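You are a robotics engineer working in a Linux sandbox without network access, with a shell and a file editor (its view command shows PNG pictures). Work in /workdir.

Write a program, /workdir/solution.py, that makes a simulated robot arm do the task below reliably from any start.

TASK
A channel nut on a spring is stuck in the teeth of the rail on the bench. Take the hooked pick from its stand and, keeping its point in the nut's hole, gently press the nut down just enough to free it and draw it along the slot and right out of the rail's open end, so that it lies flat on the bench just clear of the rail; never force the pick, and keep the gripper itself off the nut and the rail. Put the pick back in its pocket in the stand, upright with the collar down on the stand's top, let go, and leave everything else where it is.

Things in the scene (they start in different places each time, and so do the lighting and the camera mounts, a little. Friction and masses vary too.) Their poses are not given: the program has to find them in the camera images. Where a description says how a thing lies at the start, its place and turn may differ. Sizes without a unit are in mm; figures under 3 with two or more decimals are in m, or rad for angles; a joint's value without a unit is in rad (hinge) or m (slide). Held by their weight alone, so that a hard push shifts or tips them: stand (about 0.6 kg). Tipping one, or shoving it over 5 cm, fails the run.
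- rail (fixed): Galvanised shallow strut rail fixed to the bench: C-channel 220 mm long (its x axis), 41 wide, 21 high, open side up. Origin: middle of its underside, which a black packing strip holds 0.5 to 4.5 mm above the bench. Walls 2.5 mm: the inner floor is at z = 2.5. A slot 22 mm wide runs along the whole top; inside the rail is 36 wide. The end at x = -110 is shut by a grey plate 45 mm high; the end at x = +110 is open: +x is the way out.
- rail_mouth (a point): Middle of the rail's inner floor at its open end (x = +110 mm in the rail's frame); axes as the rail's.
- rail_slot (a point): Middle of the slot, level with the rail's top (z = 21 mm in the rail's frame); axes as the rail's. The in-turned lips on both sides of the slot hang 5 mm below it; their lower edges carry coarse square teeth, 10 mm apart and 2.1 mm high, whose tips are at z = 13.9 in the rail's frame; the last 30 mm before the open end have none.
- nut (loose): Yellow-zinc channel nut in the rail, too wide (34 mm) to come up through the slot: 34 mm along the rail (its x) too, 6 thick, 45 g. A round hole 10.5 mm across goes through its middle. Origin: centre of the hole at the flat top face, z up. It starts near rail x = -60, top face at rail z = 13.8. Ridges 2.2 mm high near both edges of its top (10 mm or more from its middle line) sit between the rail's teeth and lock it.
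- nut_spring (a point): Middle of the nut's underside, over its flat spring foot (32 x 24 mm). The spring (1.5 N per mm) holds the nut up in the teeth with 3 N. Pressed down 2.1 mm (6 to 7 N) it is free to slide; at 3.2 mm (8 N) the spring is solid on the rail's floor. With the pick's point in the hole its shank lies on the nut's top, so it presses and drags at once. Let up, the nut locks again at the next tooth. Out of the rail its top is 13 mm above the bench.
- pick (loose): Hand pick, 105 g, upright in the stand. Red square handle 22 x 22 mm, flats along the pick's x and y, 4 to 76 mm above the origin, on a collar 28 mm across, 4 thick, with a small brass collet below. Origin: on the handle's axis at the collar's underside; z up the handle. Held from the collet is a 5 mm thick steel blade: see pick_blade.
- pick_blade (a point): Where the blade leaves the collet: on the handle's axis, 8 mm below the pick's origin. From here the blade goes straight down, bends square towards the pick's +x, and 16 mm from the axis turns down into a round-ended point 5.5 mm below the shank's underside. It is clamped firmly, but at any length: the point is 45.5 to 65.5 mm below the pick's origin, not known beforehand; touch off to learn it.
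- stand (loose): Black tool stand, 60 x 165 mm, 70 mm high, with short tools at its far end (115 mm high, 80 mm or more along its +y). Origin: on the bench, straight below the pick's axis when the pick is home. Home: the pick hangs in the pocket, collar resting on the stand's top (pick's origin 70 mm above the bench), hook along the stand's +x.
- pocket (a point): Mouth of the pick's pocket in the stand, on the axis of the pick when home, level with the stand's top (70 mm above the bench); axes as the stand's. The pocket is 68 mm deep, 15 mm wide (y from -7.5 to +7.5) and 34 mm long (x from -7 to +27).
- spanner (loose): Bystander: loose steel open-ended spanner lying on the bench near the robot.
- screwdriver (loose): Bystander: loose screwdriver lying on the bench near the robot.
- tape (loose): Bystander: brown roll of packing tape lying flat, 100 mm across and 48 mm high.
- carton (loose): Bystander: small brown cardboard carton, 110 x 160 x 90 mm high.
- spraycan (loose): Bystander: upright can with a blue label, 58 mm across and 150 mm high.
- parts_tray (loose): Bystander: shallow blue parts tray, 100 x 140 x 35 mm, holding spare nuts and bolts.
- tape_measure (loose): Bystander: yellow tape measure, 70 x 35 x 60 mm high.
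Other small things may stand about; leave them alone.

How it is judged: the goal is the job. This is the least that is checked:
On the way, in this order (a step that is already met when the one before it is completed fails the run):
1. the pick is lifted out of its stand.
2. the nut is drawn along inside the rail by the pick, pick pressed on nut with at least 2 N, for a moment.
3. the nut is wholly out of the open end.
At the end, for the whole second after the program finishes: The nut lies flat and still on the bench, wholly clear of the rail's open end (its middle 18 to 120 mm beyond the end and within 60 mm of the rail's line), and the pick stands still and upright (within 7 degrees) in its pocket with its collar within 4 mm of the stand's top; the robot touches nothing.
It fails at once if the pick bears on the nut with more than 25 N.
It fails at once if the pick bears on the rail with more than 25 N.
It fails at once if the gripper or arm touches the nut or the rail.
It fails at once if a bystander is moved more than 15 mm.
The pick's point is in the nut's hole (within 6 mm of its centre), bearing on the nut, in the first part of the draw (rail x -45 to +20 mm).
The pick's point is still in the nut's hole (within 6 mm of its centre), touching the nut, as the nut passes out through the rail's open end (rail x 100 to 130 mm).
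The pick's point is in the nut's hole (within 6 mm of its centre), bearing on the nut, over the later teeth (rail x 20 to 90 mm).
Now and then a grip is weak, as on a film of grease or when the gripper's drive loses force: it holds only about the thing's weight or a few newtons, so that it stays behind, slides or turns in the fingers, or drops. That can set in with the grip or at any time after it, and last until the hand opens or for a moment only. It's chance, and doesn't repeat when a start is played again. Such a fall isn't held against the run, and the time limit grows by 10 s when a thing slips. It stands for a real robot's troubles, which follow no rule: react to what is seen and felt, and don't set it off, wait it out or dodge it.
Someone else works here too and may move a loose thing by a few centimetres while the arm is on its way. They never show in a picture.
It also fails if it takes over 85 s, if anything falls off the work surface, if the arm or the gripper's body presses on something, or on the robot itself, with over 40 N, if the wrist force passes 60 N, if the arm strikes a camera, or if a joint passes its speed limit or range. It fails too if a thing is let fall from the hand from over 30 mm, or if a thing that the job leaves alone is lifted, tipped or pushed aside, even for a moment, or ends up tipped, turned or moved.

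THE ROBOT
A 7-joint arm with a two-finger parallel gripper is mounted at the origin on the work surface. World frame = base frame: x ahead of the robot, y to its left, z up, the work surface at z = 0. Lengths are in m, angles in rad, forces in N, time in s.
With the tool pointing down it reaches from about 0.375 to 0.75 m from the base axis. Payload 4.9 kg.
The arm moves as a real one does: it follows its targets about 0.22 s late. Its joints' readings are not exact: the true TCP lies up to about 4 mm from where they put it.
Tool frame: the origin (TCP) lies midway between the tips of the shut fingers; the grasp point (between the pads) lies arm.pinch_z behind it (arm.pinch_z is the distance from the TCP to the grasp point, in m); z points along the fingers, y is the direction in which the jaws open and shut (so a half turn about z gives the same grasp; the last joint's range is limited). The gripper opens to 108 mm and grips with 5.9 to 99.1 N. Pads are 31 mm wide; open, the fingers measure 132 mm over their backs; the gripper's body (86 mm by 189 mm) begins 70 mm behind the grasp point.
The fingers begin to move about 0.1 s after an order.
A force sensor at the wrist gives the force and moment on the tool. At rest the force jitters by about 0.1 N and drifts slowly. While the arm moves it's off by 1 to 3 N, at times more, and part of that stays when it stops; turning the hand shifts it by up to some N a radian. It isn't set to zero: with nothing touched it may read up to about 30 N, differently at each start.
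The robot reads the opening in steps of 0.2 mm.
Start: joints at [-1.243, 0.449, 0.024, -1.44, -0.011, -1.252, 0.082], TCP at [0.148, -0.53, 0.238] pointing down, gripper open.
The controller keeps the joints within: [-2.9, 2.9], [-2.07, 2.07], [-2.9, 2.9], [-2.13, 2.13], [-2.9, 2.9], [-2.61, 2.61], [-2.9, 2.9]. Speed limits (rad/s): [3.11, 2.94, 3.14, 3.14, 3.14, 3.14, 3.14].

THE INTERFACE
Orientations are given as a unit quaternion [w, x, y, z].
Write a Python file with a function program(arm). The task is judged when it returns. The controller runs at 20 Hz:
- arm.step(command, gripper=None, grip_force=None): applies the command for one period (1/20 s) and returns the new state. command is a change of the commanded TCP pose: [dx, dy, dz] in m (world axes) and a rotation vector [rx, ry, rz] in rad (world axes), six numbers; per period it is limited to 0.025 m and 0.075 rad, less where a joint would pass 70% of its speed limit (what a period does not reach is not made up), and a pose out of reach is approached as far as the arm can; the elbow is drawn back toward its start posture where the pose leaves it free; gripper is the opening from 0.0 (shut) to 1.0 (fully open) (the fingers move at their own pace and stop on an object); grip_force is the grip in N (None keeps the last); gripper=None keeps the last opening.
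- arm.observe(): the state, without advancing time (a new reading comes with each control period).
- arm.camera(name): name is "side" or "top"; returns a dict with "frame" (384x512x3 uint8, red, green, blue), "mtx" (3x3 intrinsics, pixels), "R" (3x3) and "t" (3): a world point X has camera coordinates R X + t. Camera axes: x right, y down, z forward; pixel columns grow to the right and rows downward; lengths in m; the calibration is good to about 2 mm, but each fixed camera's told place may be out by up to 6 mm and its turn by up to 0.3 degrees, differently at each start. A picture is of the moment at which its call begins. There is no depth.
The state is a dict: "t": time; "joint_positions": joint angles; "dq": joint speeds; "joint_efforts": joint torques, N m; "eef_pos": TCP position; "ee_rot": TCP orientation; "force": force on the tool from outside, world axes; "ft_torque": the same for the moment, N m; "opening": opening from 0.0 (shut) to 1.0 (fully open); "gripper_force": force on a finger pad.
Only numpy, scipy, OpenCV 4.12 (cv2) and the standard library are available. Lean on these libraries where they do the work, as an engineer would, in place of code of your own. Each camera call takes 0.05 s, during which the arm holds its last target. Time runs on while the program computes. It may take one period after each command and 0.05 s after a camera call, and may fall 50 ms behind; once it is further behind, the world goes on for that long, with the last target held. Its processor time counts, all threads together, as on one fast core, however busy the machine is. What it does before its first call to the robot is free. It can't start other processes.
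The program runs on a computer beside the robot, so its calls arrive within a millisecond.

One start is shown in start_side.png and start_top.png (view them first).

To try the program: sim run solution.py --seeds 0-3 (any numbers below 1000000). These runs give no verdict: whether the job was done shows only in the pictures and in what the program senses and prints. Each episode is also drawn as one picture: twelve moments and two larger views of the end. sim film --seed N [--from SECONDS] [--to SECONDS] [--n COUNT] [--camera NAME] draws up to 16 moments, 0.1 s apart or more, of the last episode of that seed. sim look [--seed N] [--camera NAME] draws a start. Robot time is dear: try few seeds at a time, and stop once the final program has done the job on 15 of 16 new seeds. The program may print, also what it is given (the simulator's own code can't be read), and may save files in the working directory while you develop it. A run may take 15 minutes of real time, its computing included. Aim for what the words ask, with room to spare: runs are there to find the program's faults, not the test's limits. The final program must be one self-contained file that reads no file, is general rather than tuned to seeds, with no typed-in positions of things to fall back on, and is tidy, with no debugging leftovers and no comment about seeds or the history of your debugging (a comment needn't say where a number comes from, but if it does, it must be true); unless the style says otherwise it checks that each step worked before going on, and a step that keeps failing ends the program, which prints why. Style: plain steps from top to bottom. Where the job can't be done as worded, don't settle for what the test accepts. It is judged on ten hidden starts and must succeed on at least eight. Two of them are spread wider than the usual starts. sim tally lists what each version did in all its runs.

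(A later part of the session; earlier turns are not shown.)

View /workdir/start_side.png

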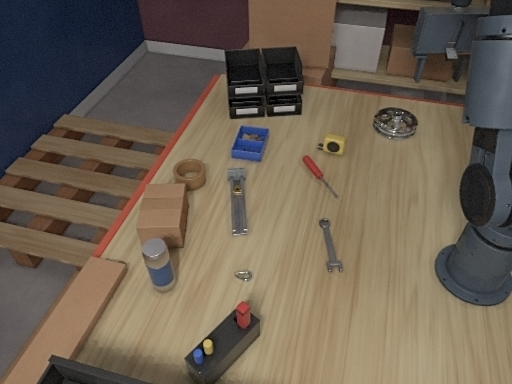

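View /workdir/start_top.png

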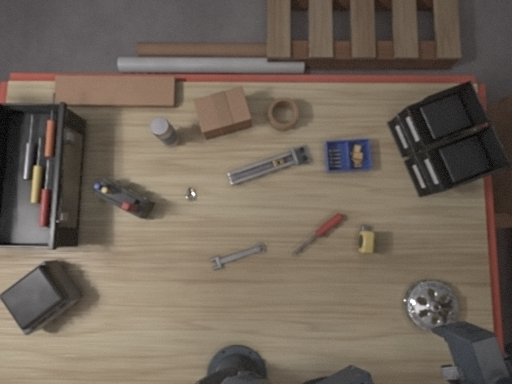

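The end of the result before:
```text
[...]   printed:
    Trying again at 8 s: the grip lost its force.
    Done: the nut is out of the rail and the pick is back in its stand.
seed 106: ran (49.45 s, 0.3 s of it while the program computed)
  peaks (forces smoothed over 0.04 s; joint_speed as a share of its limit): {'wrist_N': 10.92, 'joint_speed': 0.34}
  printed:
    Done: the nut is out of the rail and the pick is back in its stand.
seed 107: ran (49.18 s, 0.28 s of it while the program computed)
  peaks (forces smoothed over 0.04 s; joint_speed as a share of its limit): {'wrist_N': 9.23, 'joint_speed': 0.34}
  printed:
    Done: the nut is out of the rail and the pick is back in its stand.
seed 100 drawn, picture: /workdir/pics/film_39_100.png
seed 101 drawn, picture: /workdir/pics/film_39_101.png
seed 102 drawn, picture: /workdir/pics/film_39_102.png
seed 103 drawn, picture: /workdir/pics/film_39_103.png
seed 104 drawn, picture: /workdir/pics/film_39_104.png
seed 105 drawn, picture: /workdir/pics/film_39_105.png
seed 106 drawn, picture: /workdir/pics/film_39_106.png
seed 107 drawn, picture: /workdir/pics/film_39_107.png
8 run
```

```bash
cd /workdir; sim run solution.py --seeds 108-115 | grep -v drawn
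python3 - <<'E'
import cv2,glob,numpy as np
for name,rg in(('a',range(100,108)),('b',range(108,116))):
    r=[]
    for s in rg:
        im=cv2.imread(sorted(glob.glob(f'pics/film_*_{s}.png'))[-1])[675:]
        t=np.hstack([cv2.resize(im[100:330,90:430],None,fx=1.7,fy=1.7,interpolation=cv2.INTER_CUBIC),cv2.resize(im[190:450,190:410],(331,391),interpolation=cv2.INTER_CUBIC)])
        t=cv2.convertScaleAbs(t,alpha=1.25);cv2.putText(t,str(s),(4,18),0,.7,(0,255,0),2);r.append(t)
    cv2.imwrite(f'pics/{name}.png',np.vstack([np.hstack(r[i:i+2]) for i in(0,2,4,6)]))
E
```

View /workdir/pics/a.png

View /workdir/pics/b.png

```text
seed 108: ran (50.24 s, 0.29 s of it while the program computed)
  peaks (forces smoothed over 0.04 s; joint_speed as a share of its limit): {'wrist_N': 11.49, 'joint_speed': 0.31}
  printed:
    Done: the nut is out of the rail and the pick is back in its stand.
seed 109: ran (47.88 s, 0.23 s of it while the program computed)
  peaks (forces smoothed over 0.04 s; joint_speed as a share of its limit): {'wrist_N': 12.55, 'joint_speed': 0.35}
  printed:
    Done: the nut is out of the rail and the pick is back in its stand.
seed 110: ran (49.27 s, 0.32 s of it while the program computed)
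  peaks (forces smoothed over 0.04 s; joint_speed as a share of its limit): {'wrist_N': 10.34, 'joint_speed': 0.33}
  printed:
    Done: the nut is out of the rail and the pick is back in its stand.
seed 111: ran (48.48 s, 0.23 s of it while the program computed)
  peaks (forces smoothed over 0.04 s; joint_speed as a share of its limit): {'wrist_N': 12.14, 'joint_speed': 0.36}
  printed:
    Done: the nut is out of the rail and the pick is back in its stand.
seed 112: ran (50.93 s, 0.23 s of it while the program computed)
  peaks (forces smoothed over 0.04 s; joint_speed as a share of its limit): {'wrist_N': 10.16, 'joint_speed': 0.32}
  printed:
    Done: the nut is out of the rail and the pick is back in its stand.
seed 113: ran (49.38 s, 0.28 s of it while the program computed)
  peaks (forces smoothed over 0.04 s; joint_speed as a share of its limit): {'wrist_N': 11.5, 'joint_speed': 0.24}
  printed:
    Done: the nut is out of the rail and the pick is back in its stand.
seed 114: ran (49.28 s, 0.23 s of it while the program computed)
  peaks (forces smoothed over 0.04 s; joint_speed as a share of its limit): {'wrist_N': 9.46, 'joint_speed': 0.28}
  printed:
    Done: the nut is out of the rail and the pick is back in its stand.
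seed 115: ran (48.66 s, 0.31 s of it while the program computed)
  peaks (forces smoothed over 0.04 s; joint_speed as a share of its limit): {'wrist_N': 15.78, 'joint_speed': 0.29}
  printed:
    Done: the nut is out of the rail and the pick is back in its stand.
8 run
```

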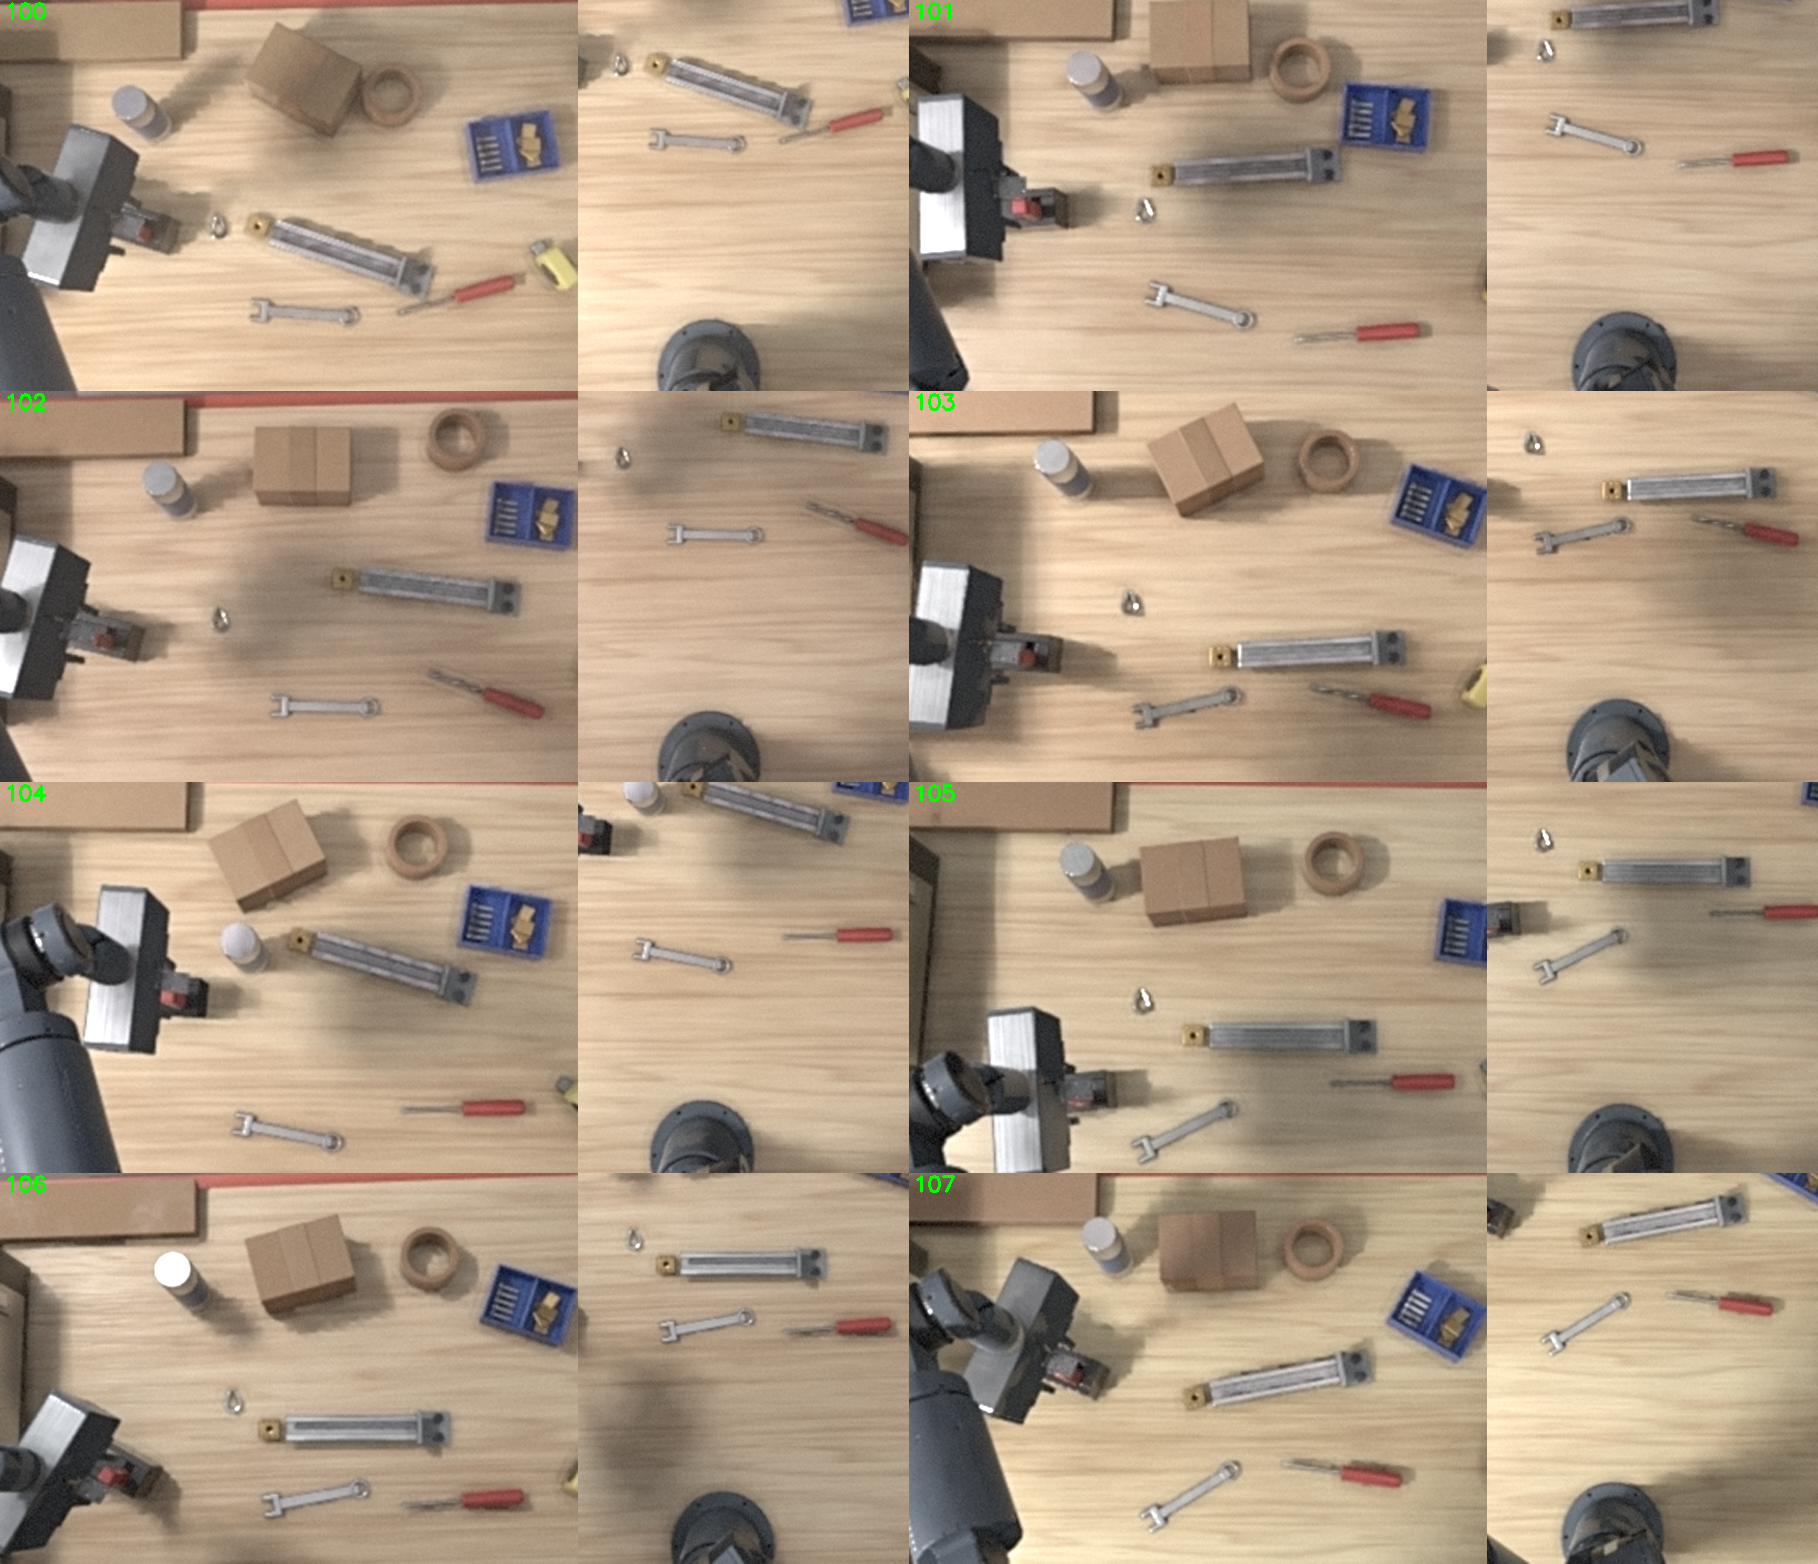

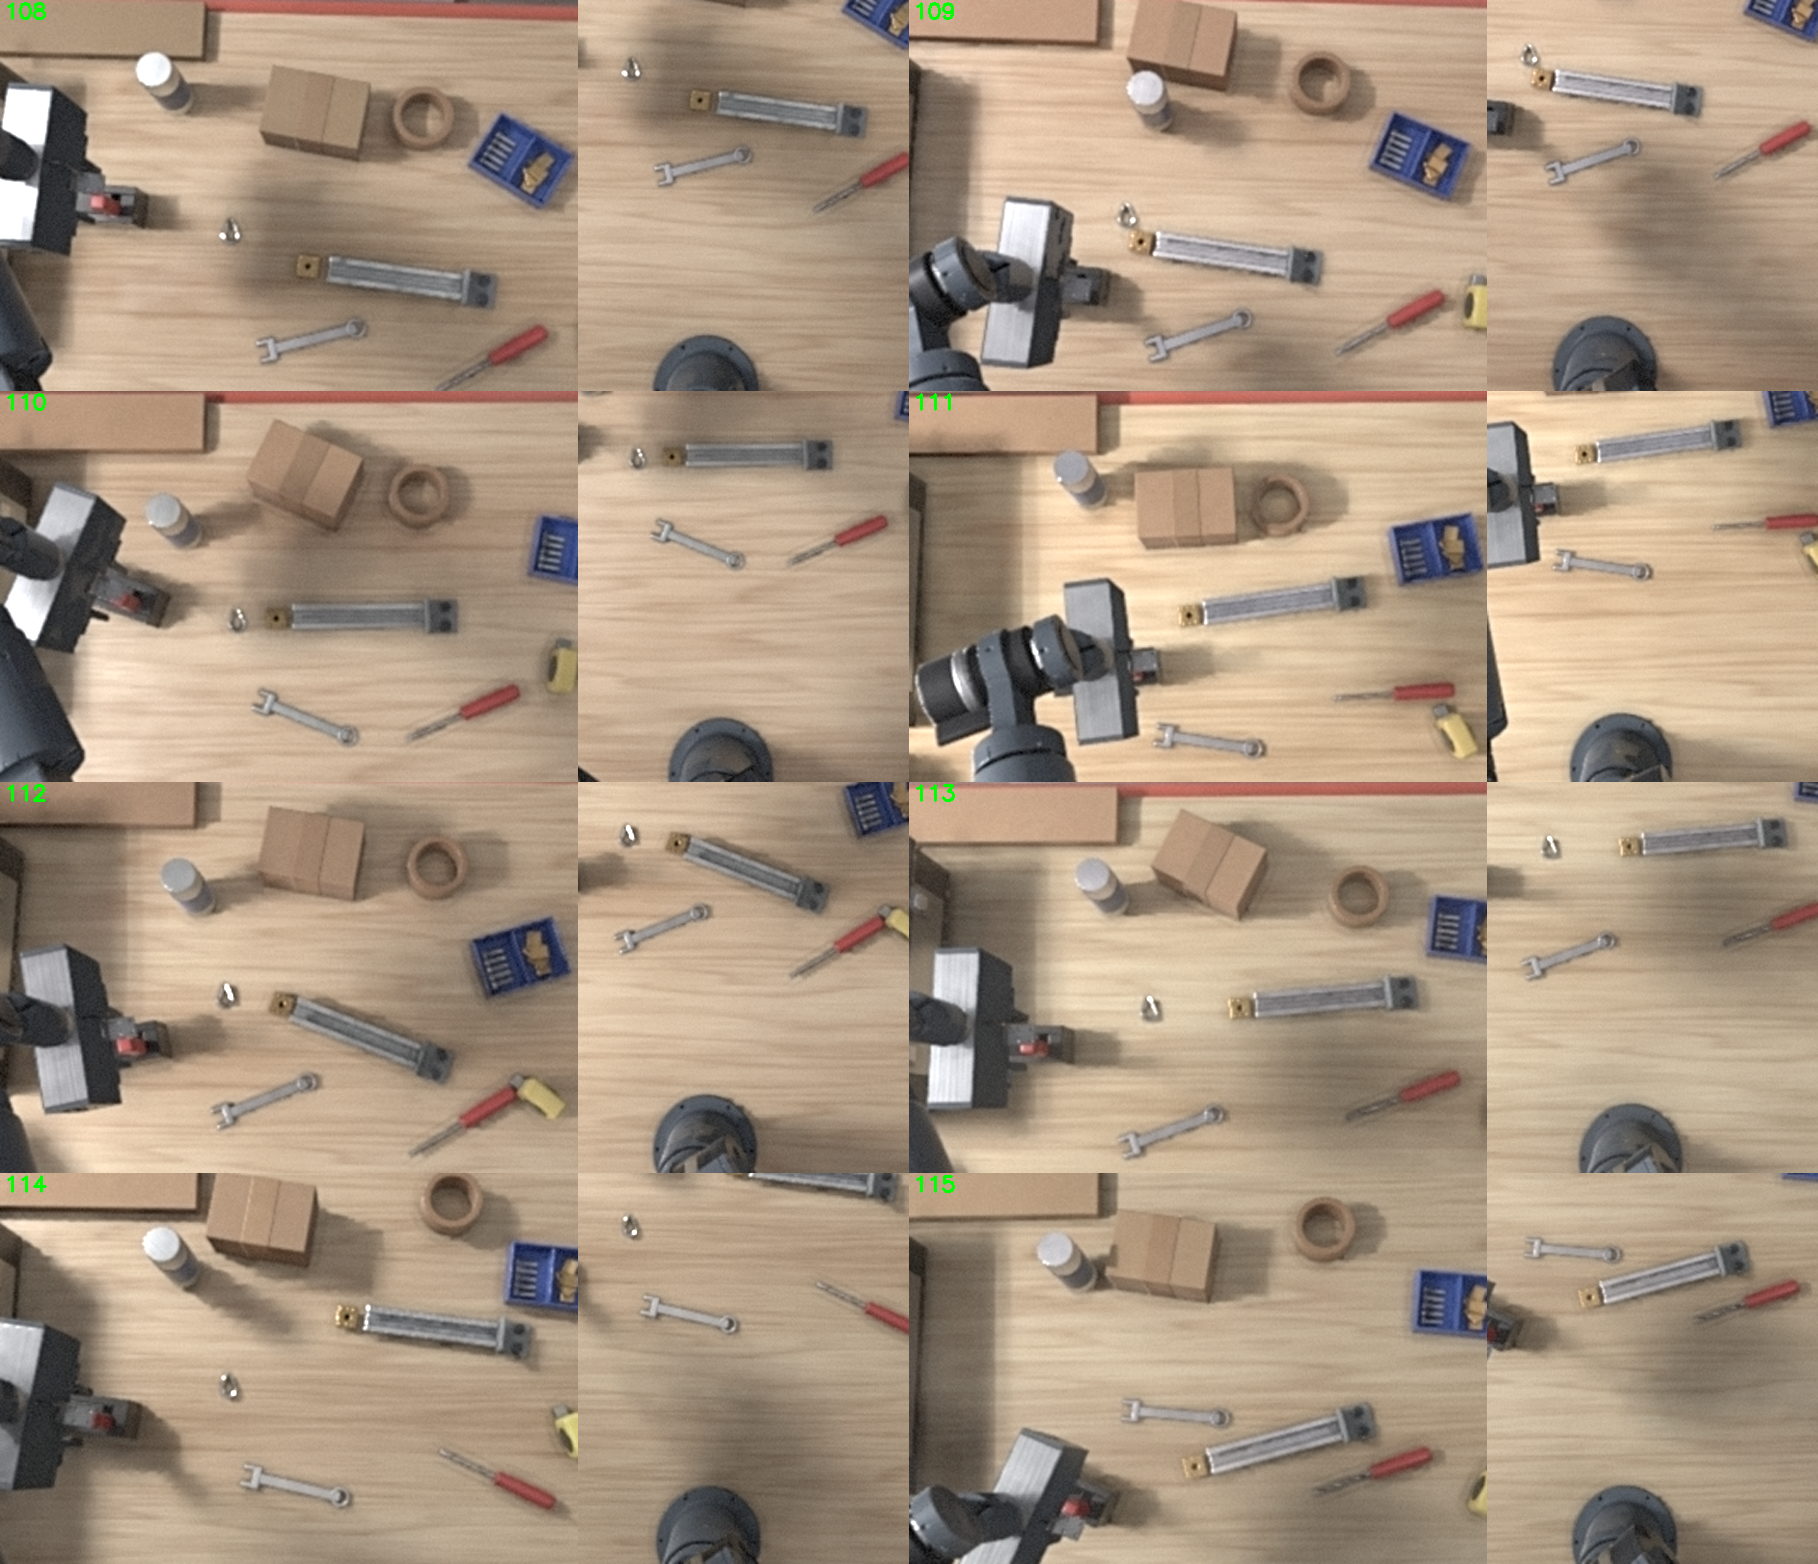

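```bash
cd /workdir; python3 - <<'E'
import cv2,glob,numpy as np
r=[]
for s in range(100,116):
    im=cv2.imread(sorted(glob.glob(f'pics/film_*_{s}.png'))[-1])[675:]
    t=cv2.convertScaleAbs(cv2.resize(im[230:450,780:1020],None,fx=1.7,fy=1.7,interpolation=cv2.INTER_CUBIC),alpha=1.25);cv2.putText(t,str(s),(4,18),0,.7,(0,255,0),2);r.append(t)
cv2.imwrite('pics/a.png',np.vstack([np.hstack(r[i:i+4]) for i in(0,4,8,12)]))
E
f(){ p=$(sim film "${@:2}" | grep -o '/workdir/[^ ]*png'); cp $p pics/$1.png; }
f c --seed 104 --from 28 --to 40 --n 9 --camera side; f d --seed 109 --from 0 --to 47 --n 2 --camera top
sim tally | tail -25; grep -ciE 'DBG|TRACE|seed|pickle|open\(' solution.py
```

View /workdir/pics/a.png

View /workdir/pics/c.png

View /workdir/pics/d.png

```text
version 1, cap.py: 8 runs, on seeds 0-7; peak wrist force 0 N, highest fall 0 mm, largest shift of a thing to be left alone 0 mm
version 2, e1.py: 1 runs, on seeds 0; peak wrist force 11 N, highest fall 0 mm, largest shift of a thing to be left alone 0 mm
version 3, dbg.py: 3 runs, on seeds 0-2; peak wrist force 20 N, highest fall 0 mm, largest shift of a thing to be left alone 0 mm
version 4, dbg.py: 8 runs, on seeds 3-10; peak wrist force 12 N, highest fall 1 mm, largest shift of a thing to be left alone 0 mm
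version 5, dbg.py: 8 runs, on seeds 11-18; peak wrist force 12 N, highest fall 0 mm, largest shift of a thing to be left alone 2 mm
version 6, fa.py: 1 runs, on seeds 19; peak wrist force 10 N, highest fall 0 mm, largest shift of a thing to be left alone 0 mm
version 7, fb.py: 1 runs, on seeds 20; peak wrist force 12 N, highest fall 0 mm, largest shift of a thing to be left alone 0 mm
version 8, fc.py: 1 runs, on seeds 21; peak wrist force 11 N, highest fall 0 mm, largest shift of a thing to be left alone 0 mm
version 9, solution.py as it stands: 16 runs, on seeds 100-115; peak wrist force 16 N, highest fall 0 mm, largest shift of a thing to be left alone 0 mm
0
```

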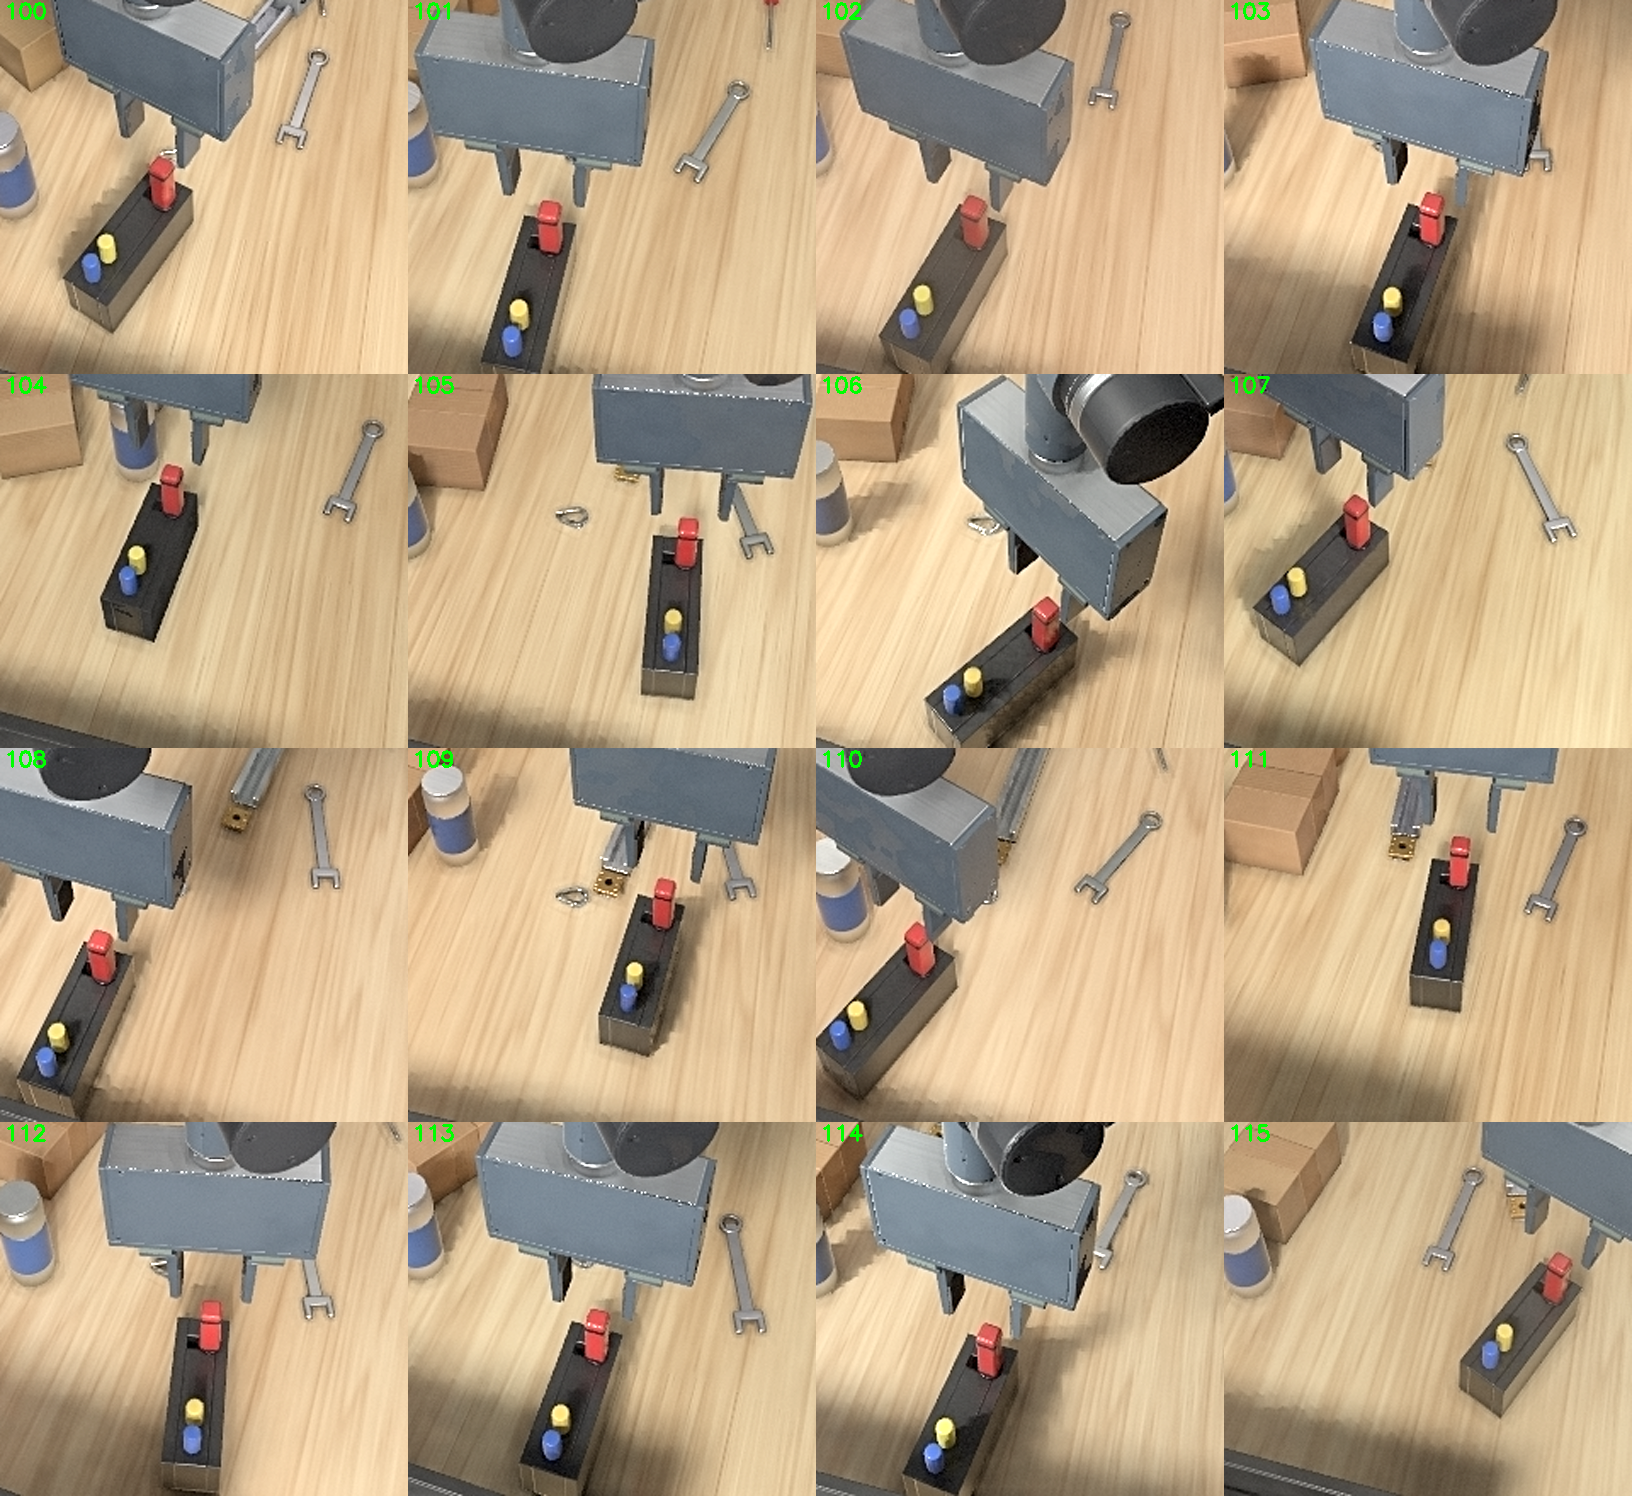

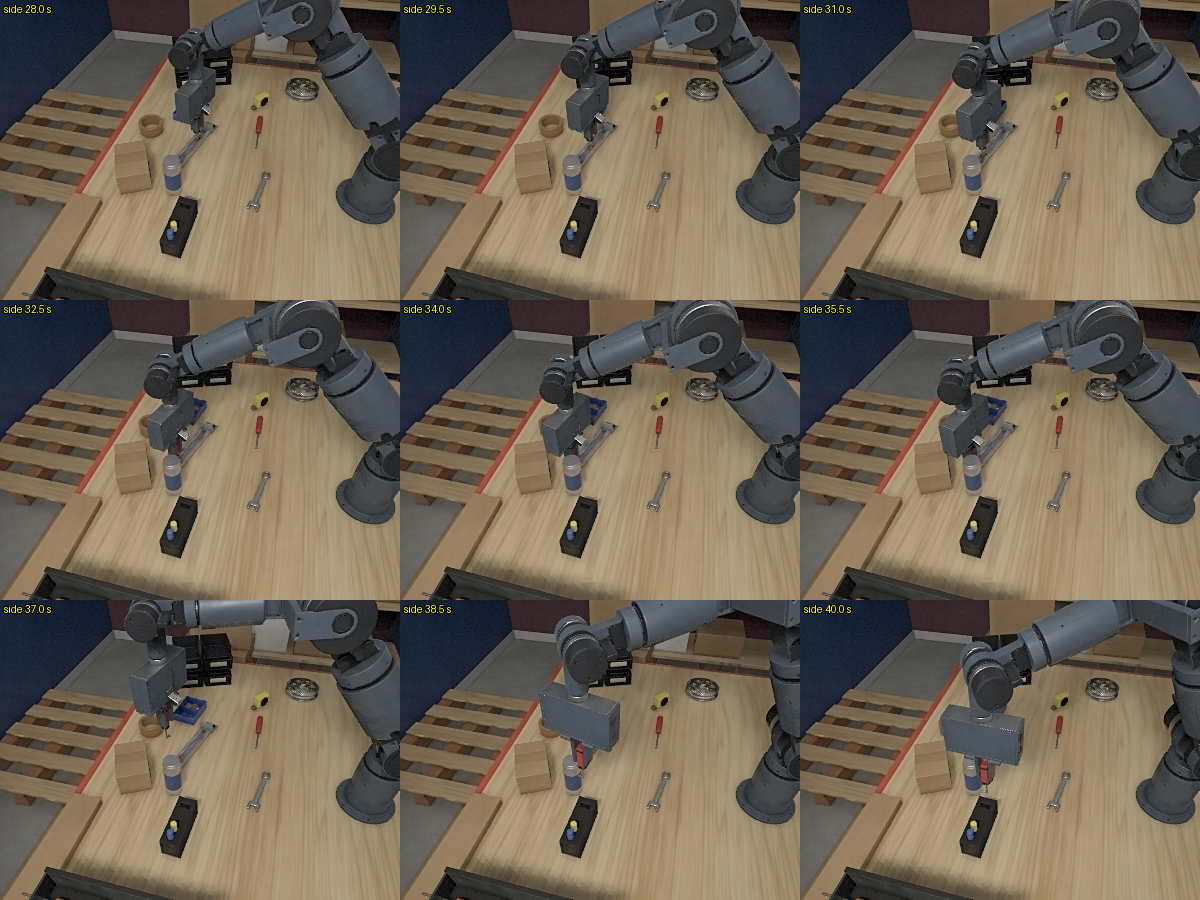

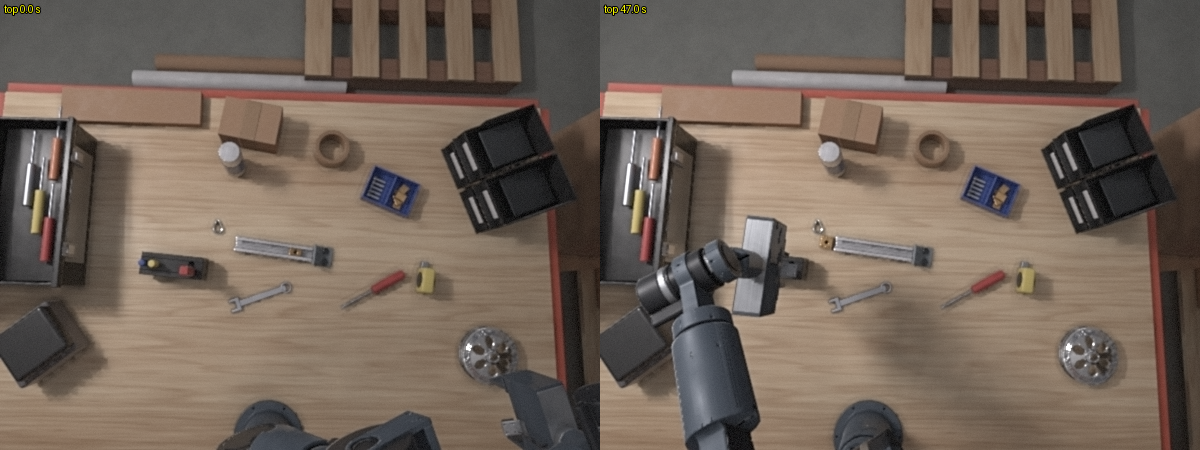

